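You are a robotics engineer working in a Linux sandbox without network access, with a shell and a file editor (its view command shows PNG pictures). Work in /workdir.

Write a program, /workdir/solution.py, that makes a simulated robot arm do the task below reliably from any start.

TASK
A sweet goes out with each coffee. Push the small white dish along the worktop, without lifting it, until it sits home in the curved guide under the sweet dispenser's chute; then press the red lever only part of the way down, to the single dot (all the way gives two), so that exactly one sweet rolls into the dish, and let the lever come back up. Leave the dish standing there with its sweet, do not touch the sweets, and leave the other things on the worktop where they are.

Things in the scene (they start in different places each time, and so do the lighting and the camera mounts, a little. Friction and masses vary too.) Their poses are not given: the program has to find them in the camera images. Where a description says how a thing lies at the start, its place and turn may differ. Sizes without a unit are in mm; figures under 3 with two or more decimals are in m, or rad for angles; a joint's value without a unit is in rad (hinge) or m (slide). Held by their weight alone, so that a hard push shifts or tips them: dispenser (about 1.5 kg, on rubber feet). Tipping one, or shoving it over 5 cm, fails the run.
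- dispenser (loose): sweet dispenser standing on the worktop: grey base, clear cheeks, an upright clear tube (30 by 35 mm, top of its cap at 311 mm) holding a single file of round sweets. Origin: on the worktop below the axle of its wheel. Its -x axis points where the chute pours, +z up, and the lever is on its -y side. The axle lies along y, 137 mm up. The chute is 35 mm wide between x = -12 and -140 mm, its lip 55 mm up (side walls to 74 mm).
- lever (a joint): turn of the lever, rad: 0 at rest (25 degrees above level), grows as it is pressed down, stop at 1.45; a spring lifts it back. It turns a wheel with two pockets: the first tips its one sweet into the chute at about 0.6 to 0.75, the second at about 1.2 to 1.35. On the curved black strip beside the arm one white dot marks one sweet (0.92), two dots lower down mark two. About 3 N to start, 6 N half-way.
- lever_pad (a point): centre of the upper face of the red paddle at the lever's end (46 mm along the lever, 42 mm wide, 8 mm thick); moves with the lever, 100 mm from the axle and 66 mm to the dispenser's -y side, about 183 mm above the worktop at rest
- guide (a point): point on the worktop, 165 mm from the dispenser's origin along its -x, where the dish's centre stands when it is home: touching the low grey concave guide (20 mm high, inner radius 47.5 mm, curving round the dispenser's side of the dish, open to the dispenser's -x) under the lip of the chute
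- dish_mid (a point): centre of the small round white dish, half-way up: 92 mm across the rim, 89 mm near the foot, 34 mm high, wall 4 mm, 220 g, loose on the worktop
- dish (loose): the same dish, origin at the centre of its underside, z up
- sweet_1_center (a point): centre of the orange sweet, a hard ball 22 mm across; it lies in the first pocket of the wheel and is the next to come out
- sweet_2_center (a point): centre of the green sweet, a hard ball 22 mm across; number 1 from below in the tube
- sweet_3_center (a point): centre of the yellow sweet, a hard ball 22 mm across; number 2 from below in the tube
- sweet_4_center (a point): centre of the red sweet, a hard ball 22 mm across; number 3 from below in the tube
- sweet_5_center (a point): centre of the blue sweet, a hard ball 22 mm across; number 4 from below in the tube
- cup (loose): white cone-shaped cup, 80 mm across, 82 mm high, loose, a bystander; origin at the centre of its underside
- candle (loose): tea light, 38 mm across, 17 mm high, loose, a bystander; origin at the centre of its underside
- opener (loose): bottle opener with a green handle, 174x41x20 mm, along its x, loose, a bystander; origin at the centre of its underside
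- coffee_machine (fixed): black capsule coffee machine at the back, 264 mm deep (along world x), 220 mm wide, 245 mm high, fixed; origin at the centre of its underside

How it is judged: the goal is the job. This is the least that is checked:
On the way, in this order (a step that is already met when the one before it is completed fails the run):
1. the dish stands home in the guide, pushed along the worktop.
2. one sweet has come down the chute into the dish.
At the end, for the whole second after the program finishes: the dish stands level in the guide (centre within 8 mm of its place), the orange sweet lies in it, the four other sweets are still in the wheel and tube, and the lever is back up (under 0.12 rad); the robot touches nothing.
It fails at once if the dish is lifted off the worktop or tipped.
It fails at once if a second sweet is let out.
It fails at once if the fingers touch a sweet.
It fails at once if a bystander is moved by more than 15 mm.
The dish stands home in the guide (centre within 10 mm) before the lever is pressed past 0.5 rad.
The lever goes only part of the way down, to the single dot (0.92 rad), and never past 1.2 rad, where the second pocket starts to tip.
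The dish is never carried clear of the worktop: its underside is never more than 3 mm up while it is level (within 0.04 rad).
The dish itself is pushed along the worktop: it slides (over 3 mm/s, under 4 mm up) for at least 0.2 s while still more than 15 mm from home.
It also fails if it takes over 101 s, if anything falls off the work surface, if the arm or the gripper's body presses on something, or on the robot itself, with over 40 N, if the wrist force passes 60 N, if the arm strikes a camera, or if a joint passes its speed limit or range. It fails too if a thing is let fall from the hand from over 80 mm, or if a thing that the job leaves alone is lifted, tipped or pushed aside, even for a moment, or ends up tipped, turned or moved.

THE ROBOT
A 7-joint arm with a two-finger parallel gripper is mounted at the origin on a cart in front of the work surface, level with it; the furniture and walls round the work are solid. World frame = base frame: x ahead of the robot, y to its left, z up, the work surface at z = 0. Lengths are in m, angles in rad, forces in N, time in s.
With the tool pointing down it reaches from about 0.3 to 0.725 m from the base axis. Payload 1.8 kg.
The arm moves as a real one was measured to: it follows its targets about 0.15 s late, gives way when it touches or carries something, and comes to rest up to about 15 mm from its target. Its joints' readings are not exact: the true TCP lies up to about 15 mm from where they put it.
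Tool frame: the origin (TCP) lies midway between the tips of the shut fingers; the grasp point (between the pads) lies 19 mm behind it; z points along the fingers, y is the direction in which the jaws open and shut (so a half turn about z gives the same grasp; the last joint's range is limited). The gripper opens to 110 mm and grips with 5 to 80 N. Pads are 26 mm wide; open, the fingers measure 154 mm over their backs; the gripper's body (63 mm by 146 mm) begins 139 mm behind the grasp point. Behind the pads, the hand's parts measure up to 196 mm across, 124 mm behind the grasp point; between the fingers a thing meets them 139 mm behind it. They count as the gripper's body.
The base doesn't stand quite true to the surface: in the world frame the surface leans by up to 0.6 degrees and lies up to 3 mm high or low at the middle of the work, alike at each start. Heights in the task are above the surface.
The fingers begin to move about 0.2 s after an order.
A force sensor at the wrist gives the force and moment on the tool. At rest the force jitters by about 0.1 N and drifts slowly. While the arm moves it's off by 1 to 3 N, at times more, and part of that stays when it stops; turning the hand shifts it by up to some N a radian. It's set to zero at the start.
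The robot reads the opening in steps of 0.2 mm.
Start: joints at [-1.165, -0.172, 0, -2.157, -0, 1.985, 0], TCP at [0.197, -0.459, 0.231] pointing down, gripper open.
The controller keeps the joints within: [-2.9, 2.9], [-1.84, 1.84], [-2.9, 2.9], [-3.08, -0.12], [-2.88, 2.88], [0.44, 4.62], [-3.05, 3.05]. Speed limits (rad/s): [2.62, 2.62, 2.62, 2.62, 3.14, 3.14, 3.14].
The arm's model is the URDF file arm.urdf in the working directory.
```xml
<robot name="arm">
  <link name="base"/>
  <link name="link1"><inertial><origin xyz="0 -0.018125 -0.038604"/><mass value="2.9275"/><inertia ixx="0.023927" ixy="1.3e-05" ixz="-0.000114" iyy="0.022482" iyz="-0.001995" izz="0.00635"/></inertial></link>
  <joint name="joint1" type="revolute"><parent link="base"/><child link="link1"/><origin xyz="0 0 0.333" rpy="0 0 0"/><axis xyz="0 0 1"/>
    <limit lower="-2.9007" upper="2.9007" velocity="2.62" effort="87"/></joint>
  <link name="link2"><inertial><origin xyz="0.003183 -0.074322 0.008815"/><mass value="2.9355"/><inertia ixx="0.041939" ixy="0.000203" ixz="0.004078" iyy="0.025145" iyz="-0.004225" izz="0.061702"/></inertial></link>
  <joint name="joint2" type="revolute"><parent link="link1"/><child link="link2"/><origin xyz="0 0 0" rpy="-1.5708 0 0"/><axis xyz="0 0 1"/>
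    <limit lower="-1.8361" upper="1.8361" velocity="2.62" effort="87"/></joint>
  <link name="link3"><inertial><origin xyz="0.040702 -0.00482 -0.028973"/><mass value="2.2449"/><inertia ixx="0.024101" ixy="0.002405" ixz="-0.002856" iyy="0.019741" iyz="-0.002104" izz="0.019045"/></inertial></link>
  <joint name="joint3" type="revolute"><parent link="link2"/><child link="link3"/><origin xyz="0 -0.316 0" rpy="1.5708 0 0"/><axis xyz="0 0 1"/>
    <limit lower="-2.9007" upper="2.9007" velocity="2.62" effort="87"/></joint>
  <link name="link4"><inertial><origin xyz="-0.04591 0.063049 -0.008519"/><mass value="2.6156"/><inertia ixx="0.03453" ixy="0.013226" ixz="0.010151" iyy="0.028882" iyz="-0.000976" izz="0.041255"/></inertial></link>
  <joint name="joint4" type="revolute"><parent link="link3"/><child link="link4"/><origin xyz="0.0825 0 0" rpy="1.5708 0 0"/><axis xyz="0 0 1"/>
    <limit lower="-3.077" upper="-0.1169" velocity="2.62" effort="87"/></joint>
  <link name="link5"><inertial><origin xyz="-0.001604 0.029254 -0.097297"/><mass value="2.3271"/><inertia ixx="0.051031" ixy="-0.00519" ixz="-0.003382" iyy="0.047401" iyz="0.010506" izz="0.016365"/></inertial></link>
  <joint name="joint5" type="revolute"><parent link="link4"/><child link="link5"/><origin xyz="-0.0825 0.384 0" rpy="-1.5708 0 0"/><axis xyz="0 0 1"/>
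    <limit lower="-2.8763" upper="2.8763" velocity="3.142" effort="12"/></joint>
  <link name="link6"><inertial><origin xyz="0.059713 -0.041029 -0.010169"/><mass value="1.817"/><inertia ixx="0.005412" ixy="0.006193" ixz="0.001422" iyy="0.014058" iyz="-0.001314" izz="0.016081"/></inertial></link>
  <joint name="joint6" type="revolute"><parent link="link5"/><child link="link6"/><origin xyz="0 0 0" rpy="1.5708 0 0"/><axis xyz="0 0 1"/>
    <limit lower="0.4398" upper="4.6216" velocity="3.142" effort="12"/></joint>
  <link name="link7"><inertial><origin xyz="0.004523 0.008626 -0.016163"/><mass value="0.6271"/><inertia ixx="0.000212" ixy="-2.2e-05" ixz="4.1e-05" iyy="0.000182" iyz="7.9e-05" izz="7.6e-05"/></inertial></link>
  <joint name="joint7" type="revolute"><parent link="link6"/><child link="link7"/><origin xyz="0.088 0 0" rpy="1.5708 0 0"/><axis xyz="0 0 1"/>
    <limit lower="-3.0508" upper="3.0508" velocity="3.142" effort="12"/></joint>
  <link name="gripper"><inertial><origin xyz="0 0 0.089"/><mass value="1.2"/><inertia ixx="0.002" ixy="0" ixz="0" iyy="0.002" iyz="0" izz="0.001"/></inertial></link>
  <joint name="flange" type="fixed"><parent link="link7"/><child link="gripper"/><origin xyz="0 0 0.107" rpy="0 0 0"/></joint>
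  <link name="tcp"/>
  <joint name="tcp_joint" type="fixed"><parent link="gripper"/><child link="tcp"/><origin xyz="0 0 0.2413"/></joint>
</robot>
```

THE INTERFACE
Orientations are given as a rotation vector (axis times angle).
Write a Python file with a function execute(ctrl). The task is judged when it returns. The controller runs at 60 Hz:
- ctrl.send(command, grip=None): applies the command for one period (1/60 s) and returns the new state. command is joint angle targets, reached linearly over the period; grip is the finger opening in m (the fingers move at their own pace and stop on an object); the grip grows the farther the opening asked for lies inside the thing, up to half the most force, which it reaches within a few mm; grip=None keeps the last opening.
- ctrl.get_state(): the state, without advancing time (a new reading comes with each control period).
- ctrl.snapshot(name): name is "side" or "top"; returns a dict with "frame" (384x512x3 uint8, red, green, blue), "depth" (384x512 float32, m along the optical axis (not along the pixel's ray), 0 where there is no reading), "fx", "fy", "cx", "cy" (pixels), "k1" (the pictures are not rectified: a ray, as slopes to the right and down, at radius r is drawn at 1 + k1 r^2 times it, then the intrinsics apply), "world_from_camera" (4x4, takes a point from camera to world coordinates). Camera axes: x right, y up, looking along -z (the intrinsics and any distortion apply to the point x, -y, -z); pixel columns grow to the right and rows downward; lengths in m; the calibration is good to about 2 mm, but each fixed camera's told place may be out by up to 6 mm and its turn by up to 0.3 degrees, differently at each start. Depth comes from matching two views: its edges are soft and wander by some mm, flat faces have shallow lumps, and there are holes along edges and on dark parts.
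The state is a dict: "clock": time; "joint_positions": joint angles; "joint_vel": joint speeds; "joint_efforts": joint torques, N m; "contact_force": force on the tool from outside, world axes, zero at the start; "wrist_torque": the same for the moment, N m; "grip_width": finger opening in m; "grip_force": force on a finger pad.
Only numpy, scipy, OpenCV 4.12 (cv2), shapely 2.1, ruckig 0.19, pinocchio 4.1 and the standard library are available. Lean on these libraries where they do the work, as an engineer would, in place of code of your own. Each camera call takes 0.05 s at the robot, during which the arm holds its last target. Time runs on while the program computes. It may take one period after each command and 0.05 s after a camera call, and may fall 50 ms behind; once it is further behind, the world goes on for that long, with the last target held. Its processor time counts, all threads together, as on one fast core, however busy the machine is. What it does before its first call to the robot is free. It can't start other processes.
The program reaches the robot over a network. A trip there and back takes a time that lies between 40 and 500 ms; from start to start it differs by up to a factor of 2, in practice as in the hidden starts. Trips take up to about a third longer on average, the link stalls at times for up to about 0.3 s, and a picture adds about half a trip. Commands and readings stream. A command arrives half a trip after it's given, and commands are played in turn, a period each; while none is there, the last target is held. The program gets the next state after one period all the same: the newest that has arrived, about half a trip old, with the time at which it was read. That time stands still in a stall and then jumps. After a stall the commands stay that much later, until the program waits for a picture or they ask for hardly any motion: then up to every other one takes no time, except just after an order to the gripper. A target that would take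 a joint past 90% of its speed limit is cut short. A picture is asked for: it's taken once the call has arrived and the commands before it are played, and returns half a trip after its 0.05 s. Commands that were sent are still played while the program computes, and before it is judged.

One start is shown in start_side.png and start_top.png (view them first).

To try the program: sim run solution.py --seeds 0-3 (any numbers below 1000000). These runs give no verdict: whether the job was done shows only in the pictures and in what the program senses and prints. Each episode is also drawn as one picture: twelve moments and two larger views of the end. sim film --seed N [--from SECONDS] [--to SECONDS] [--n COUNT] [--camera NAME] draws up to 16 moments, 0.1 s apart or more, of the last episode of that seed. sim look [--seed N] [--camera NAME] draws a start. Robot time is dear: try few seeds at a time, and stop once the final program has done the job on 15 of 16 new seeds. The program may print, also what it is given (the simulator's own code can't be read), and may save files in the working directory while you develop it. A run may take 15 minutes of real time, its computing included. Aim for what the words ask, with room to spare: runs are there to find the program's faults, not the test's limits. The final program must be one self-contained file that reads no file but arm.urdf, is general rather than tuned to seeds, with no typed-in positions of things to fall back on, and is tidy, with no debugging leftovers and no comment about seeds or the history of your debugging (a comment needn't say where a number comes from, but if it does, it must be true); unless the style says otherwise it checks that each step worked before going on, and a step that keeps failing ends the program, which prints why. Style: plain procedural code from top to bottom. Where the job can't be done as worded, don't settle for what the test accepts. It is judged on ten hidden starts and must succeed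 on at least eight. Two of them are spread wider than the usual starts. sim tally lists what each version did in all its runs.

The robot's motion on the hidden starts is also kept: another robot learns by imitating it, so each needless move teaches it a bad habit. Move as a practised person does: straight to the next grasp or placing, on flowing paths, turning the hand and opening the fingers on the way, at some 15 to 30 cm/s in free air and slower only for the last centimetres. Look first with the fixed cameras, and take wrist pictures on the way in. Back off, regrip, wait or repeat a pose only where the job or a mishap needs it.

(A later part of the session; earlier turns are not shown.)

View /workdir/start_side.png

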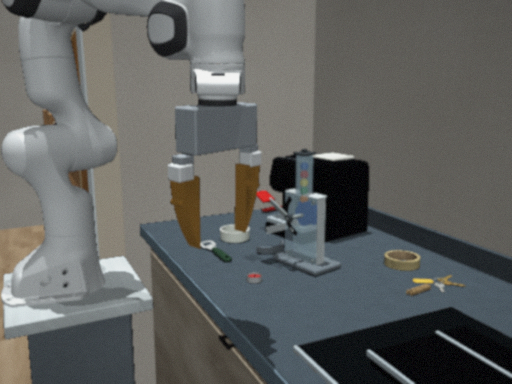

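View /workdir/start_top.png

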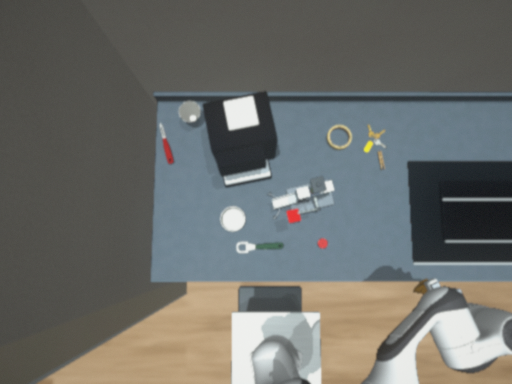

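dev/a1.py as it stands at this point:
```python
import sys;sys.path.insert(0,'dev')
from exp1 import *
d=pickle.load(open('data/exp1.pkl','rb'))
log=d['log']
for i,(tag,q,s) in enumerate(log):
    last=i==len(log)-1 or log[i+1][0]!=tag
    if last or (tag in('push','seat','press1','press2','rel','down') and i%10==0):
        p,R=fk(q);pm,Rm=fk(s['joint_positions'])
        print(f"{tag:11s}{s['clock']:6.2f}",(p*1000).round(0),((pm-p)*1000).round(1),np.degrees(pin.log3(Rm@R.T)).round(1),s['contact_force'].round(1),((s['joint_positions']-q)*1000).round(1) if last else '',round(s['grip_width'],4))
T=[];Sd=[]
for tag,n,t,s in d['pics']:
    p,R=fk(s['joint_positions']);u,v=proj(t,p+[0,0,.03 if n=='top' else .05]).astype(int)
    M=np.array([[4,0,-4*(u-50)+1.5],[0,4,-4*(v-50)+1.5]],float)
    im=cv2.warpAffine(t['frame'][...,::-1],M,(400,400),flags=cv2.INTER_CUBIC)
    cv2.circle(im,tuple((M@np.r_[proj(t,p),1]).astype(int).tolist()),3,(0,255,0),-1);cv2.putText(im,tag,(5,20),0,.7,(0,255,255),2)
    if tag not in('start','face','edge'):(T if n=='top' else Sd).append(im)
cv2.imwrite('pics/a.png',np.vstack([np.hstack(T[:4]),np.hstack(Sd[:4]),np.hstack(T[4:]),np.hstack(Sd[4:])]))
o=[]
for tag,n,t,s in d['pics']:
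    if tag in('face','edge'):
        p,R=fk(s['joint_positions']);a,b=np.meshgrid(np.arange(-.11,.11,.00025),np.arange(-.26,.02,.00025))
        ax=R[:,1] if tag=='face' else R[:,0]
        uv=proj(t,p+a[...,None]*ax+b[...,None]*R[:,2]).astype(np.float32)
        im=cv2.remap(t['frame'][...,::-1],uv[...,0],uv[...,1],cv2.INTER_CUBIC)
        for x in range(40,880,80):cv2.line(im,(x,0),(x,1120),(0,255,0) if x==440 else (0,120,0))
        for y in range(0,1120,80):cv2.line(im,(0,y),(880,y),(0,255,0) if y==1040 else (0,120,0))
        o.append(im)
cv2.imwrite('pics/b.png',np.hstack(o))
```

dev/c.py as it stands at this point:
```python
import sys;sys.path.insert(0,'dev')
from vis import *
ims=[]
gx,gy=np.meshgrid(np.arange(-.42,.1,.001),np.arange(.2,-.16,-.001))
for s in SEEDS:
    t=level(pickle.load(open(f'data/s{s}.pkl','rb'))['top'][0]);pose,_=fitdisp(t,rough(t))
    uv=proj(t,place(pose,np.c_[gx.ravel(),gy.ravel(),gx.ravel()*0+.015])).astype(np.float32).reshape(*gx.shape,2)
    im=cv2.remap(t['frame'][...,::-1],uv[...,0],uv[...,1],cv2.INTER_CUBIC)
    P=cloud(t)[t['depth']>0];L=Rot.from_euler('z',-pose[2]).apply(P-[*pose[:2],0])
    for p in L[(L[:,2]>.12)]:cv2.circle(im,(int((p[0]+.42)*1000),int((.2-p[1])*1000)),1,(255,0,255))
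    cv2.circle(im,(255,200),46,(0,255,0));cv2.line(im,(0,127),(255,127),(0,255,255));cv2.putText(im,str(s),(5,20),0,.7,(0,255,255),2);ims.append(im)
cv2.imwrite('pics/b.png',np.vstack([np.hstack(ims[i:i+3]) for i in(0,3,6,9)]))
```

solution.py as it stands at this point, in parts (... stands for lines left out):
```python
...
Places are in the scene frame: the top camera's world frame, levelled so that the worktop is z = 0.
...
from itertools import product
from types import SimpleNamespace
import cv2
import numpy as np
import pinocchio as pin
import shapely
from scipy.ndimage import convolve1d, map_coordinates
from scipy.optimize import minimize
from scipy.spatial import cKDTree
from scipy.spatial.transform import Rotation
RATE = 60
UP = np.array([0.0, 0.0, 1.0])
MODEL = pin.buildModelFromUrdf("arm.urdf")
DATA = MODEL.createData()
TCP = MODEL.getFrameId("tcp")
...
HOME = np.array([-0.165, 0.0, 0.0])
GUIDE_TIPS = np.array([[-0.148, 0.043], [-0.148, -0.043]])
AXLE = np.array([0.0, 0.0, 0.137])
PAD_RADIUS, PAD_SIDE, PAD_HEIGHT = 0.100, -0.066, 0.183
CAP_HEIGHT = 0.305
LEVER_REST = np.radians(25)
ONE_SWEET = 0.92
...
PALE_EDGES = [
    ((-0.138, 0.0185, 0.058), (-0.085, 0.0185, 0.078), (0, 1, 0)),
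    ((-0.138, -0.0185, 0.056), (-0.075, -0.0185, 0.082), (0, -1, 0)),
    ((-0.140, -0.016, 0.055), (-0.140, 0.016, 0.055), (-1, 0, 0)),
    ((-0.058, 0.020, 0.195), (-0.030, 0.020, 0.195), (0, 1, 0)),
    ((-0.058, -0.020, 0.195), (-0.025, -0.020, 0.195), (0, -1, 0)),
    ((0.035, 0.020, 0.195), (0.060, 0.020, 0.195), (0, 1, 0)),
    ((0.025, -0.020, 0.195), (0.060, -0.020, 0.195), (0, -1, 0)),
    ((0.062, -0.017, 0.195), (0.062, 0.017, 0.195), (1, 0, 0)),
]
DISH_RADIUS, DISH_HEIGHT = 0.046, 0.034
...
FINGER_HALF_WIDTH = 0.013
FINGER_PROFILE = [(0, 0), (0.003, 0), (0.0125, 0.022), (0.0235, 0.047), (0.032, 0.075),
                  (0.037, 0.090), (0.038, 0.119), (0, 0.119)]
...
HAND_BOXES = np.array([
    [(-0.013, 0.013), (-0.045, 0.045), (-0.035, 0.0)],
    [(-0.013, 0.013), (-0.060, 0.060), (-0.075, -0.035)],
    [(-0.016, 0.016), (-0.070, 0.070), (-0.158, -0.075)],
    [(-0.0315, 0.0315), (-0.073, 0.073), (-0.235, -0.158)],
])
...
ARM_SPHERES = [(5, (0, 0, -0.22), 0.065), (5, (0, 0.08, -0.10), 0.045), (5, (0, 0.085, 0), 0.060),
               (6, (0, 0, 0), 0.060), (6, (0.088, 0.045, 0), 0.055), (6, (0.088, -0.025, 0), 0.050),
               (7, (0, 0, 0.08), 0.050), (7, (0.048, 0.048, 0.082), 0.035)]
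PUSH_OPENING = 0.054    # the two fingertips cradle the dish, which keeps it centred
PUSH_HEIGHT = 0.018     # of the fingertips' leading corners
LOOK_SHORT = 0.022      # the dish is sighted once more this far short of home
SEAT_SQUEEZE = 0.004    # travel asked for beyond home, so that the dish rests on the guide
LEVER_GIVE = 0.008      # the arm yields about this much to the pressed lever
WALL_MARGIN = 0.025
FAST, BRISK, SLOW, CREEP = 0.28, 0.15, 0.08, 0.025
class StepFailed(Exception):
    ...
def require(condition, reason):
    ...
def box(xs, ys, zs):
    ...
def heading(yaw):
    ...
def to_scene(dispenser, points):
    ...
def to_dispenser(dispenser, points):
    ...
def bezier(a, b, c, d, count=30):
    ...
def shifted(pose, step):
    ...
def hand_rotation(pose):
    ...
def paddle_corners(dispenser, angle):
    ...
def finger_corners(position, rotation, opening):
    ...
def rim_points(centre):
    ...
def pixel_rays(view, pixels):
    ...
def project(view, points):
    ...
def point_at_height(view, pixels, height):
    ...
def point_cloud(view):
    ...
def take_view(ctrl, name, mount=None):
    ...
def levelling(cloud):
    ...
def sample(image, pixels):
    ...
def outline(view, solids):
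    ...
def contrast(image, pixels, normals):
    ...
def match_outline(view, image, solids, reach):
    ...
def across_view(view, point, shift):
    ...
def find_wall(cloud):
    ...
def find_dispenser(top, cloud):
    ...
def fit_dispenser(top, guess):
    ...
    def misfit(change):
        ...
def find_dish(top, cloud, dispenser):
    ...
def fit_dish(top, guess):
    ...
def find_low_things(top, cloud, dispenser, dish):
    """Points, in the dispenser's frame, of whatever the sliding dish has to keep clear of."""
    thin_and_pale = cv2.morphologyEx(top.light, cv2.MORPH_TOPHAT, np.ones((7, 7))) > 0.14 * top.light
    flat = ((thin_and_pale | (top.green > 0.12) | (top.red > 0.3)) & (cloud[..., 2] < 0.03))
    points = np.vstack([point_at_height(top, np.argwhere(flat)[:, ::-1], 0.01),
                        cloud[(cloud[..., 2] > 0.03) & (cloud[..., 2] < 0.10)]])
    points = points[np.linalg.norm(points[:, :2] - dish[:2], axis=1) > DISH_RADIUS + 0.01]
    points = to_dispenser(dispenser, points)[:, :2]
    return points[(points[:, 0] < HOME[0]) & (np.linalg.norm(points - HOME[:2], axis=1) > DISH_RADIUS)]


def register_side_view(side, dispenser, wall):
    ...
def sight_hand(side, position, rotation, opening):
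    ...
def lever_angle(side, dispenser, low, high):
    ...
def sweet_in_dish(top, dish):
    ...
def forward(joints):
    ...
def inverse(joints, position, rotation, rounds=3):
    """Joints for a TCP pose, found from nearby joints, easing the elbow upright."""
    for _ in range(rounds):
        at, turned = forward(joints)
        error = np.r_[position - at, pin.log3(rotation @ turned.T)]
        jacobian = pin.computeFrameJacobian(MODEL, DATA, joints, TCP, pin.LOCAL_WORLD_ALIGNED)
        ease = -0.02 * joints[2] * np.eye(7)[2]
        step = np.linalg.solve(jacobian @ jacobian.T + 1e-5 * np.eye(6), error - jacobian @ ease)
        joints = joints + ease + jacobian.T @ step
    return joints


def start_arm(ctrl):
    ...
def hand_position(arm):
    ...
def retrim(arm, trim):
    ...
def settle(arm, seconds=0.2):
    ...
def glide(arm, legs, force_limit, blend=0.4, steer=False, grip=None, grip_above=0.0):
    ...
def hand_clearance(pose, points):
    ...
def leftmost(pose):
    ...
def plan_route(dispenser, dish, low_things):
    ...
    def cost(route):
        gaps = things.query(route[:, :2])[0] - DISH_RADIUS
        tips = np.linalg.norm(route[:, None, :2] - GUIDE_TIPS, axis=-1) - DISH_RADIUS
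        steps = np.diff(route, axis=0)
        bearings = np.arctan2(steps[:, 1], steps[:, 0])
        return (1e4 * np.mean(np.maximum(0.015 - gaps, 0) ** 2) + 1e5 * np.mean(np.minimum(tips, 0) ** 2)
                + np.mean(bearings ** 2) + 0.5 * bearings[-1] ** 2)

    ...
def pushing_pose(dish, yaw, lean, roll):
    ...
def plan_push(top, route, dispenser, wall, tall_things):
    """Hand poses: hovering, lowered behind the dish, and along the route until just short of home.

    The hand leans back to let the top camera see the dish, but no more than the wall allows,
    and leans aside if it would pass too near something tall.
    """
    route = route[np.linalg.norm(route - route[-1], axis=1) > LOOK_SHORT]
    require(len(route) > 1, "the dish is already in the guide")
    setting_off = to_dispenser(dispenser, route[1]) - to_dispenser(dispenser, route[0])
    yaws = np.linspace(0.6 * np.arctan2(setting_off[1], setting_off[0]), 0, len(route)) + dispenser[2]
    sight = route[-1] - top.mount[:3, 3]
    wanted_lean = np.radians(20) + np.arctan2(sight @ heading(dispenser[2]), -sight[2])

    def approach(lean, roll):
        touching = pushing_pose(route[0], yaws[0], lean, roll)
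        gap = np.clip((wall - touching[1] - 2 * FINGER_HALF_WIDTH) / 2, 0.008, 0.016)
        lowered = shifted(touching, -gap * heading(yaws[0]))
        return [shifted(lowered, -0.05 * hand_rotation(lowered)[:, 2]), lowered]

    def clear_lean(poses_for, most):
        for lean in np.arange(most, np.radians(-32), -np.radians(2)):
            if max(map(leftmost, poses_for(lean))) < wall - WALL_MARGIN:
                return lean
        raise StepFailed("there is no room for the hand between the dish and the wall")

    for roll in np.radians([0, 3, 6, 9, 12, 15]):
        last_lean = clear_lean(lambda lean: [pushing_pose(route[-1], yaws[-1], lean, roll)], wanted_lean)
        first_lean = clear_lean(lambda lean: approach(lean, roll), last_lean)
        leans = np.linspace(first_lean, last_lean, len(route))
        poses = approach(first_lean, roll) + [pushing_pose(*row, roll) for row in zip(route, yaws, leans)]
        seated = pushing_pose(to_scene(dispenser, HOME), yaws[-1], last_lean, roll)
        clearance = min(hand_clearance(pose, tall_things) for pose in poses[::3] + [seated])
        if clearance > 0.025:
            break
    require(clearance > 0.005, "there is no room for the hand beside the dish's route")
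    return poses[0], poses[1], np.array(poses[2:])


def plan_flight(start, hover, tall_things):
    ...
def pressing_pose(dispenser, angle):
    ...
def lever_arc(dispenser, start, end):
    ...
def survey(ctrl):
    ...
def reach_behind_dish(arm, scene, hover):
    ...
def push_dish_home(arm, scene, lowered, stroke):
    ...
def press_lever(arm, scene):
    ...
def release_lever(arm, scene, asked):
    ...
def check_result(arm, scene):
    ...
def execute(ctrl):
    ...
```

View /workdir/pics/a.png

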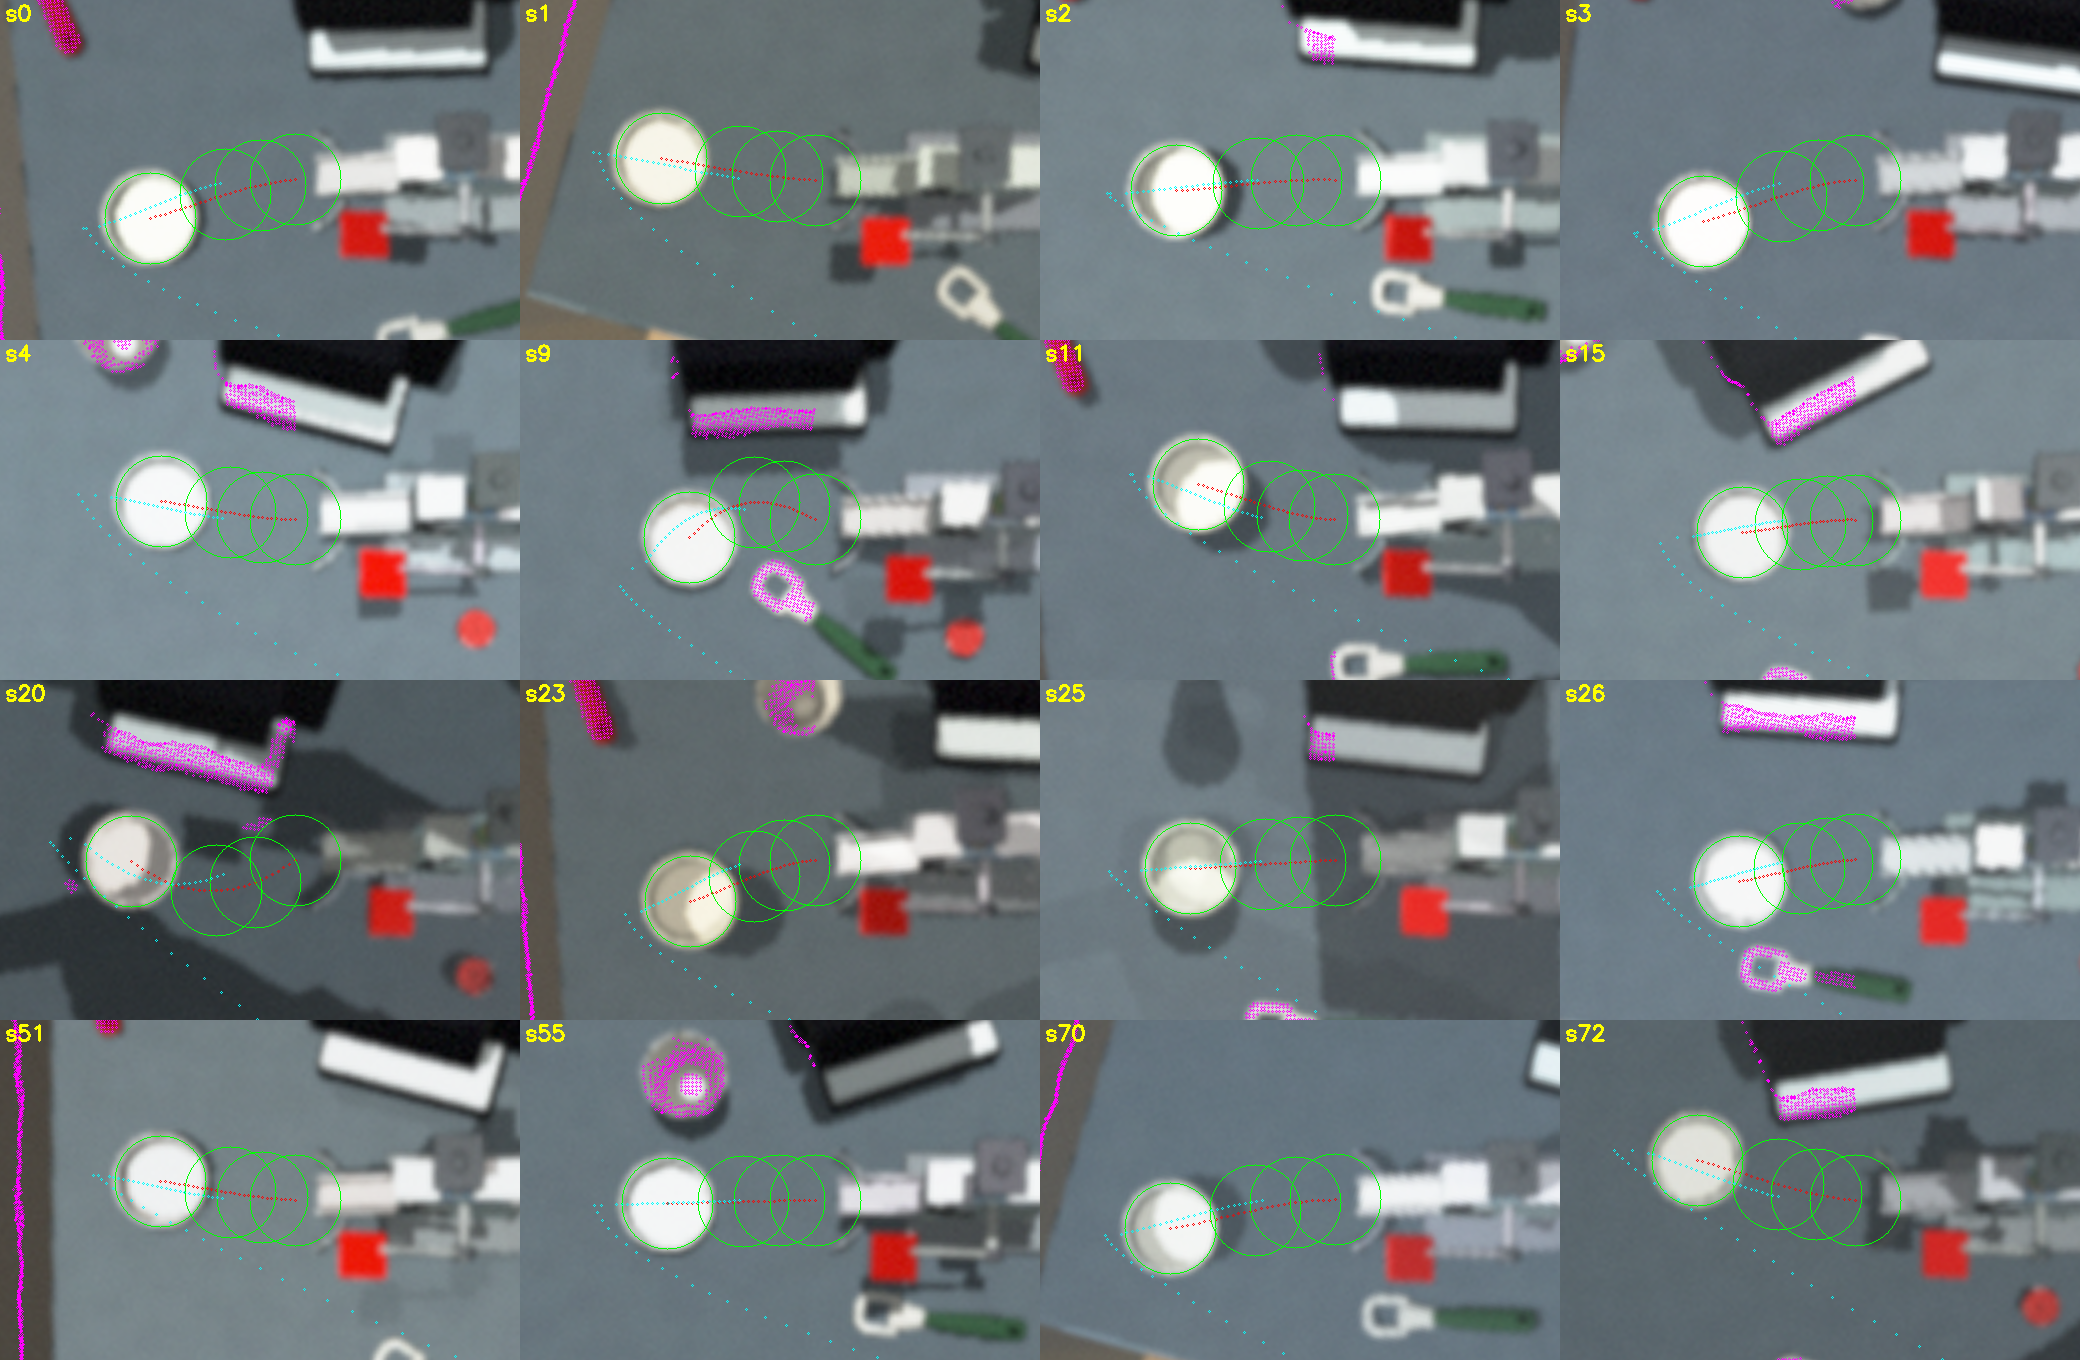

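```bash
cd /workdir; python - <<'E'
s=open('solution.py').read()
def rep(a,b):
    global s
    assert s.count(a)==1,a
    s=s.replace(a,b)
rep('''    """Joints for a TCP pose, found from nearby joints, easing the elbow upright."""''','''    """Joints for a TCP pose, found from nearby joints. Joint 3 is held, so the elbow stays upright."""''')
rep('''        ease = -0.02 * joints[2] * np.eye(7)[2]
        step = np.linalg.solve(jacobian @ jacobian.T + 1e-5 * np.eye(6), error - jacobian @ ease)
        joints = joints + ease + jacobian.T @ step
''','''        jacobian[:, 2] = 0
        step = jacobian.T @ np.linalg.solve(jacobian @ jacobian.T + 1e-5 * np.eye(6), error)
        joints = np.clip(joints + step, MODEL.lowerPositionLimit + 0.04, MODEL.upperPositionLimit - 0.04)
''')
rep('''    thin_and_pale = cv2.morphologyEx(top.light, cv2.MORPH_TOPHAT, np.ones((7, 7))) > 0.14 * top.light
    flat = ((thin_and_pale | (top.green > 0.12) | (top.red > 0.3)) & (cloud[..., 2] < 0.03))
''','''    low = (abs(cloud[..., 2]) < 0.03) & (np.linalg.norm(cloud[..., :2] - dish[:2], axis=-1) < 0.25)
    thin = cv2.morphologyEx(top.light, cv2.MORPH_TOPHAT, np.ones((7, 7))) > 0.14 * top.light
    pale = top.light > 1.08 * np.percentile(top.light[low], 65)
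    flat = low & (thin & pale | (top.green > 0.12) | (top.red > 0.3))
''')
rep("1e4 * np.mean(np.maximum(0.015 - gaps, 0) ** 2)","6e3 * np.mean(np.maximum(0.011 - gaps, 0) ** 2)")
rep('''    setting_off = to_dispenser(dispenser, route[1]) - to_dispenser(dispenser, route[0])
    yaws = np.linspace(0.6 * np.arctan2(setting_off[1], setting_off[0]), 0, len(route)) + dispenser[2]
''','''    steps = np.gradient(to_dispenser(dispenser, route), axis=0)
    yaws = dispenser[2] + 0.5 * np.arctan2(steps[:, 1], steps[:, 0])
''')
open('solution.py','w').write(s)
E
OMP_NUM_THREADS=1 python dev/off.py
cat > dev/chk.py <<'E'
import sys,pickle;sys.path.insert(0,'.')
from solution import *
from scipy.spatial import cKDTree
# compare the sphere model of the wrist with the depth pictures of the exploratory run
d=pickle.load(open('data/exp1.pkl','rb'))
class C:
    def snapshot(s,n):return s.t
ims=[]
for tag,n,t,s in d['pics']:
    if tag in('hover','over') :
        c=C();c.t=t;v=take_view(c,n);forward(s['joint_positions']);im=cv2.resize(t['frame'][...,::-1],None,fx=2,fy=2)
        for j,ce,r in ARM_SPHERES:
            p=DATA.oMi[j].act(np.array(ce,float));cv2.circle(im,tuple((project(v,p)*2).astype(int).tolist()),int(2*r*v.fx/((v.mount[:3,3]-p)@v.mount[:3,2])),(0,255,0))
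        ims.append(im[:,:800])
cv2.imwrite('pics/b.png',np.vstack([np.hstack(ims[:2]),np.hstack(ims[2:])]))
E
python dev/chk.py
```

View /workdir/pics/b.png

```text
s0 [538.3  20.6 -95.6] [530.1 332.7] ang [-88.   -3.7   0. ] [-90.1  14.3   0. ] zmax 0.25 wallgap 27 q7 2.27 q4 -2.62 t 0.16 0.09
s1 [494.1  58.  -73.8] [425.7 370. ] ang [-77.8  -7.5   0. ] [-76.8  14.5   0. ] zmax 0.23 wallgap 28 q7 2.28 q4 -2.78 t 0.14 0.07
s2 [499.8 -22.9 -93.1] [506.1 300.3] ang [-91.    3.7   0. ] [-92.   15.7   0. ] zmax 0.25 wallgap 28 q7 2.33 q4 -2.62 t 0.13 0.06
s3 [566.8 -11.5 -82.5] [483.9 297.3] ang [-74.6   4.2   0. ] [-76.7  16.2   0. ] zmax 0.23 wallgap 33 q7 2.13 q4 -2.73 t 0.14 0.05
s4 [ 534.3 -136.6  -93.7] [572.3 160.6] ang [-97.8  20.3   0. ] [-96.6  20.3   0. ] zmax 0.24 wallgap 56 q7 2.38 q4 -2.61 t 0.15 0.07
s9 [ 534.7 -144.2  -78. ] [456.9 135.9] ang [-58.2  22.1  15. ] [-84.2  22.1  15. ] zmax 0.23 wallgap 168 q7 2.60 q4 -3.02 t 0.15 0.10
s11 [523.3 -14.6 -95.4] [586.9 282.4] ang [-102.9    3.1    0. ] [-100.6   15.1    0. ] zmax 0.28 wallgap 34 q7 2.41 q4 -2.48 t 0.13 0.08
s15 [ 504.2 -155.3  -94.5] [513.3 122.4] ang [-91.1  20.4   3. ] [-92.2  20.4   3. ] zmax 0.24 wallgap 94 q7 2.40 q4 -2.69 t 0.12 0.08
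s20 [ 591.9 -165.6  -83.3] [551.7 160.1] ang [-83.   22.7  12. ] [-83.   22.7  12. ] zmax 0.23 wallgap 48 q7 2.50 q4 -2.79 t 0.15 0.08
s23 [558.6  25.  -93.8] [535.9 316.5] ang [-84.3  -0.    0. ] [-86.1  14.    0. ] zmax 0.23 wallgap 25 q7 2.21 q4 -2.70 t 0.15 0.05
s25 [ 558.7 -117.7  -86.8] [532.3 190.7] ang [-85.   18.6   0. ] [-85.   20.6   0. ] zmax 0.23 wallgap 35 q7 2.30 q4 -2.70 t 0.15 0.05
s26 [ 501.6 -124.   -79.5] [429.3 147.4] ang [-74.1  20.3   0. ] [-75.1  20.3   0. ] zmax 0.23 wallgap 78 q7 2.31 q4 -2.82 t 0.15 0.04
s51 [525.8  49.3 -90.4] [546.8 348.2] ang [-94.5  -8.4   0. ] [-93.3  13.6   0. ] zmax 0.28 wallgap 31 q7 2.36 q4 -2.50 t 0.14 0.08
s55 [483.1 -37.4 -90.3] [480.8 275.5] ang [-89.5   7.3   0. ] [-89.5  17.3   0. ] zmax 0.25 wallgap 36 q7 2.34 q4 -2.68 t 0.11 0.07
s70 [507.   38.8 -73.7] [387.2 346.6] ang [-68.6   0.1   0. ] [-71.1  16.1   0. ] zmax 0.23 wallgap 31 q7 2.21 q4 -2.81 t 0.15 0.06
s72 [ 540.3 -144.   -92.6] [594.4 176.8] ang [-99.8  20.7   9. ] [-97.8  20.7   9. ] zmax 0.24 wallgap 27 q7 2.52 q4 -2.63 t 0.12 0.06
```

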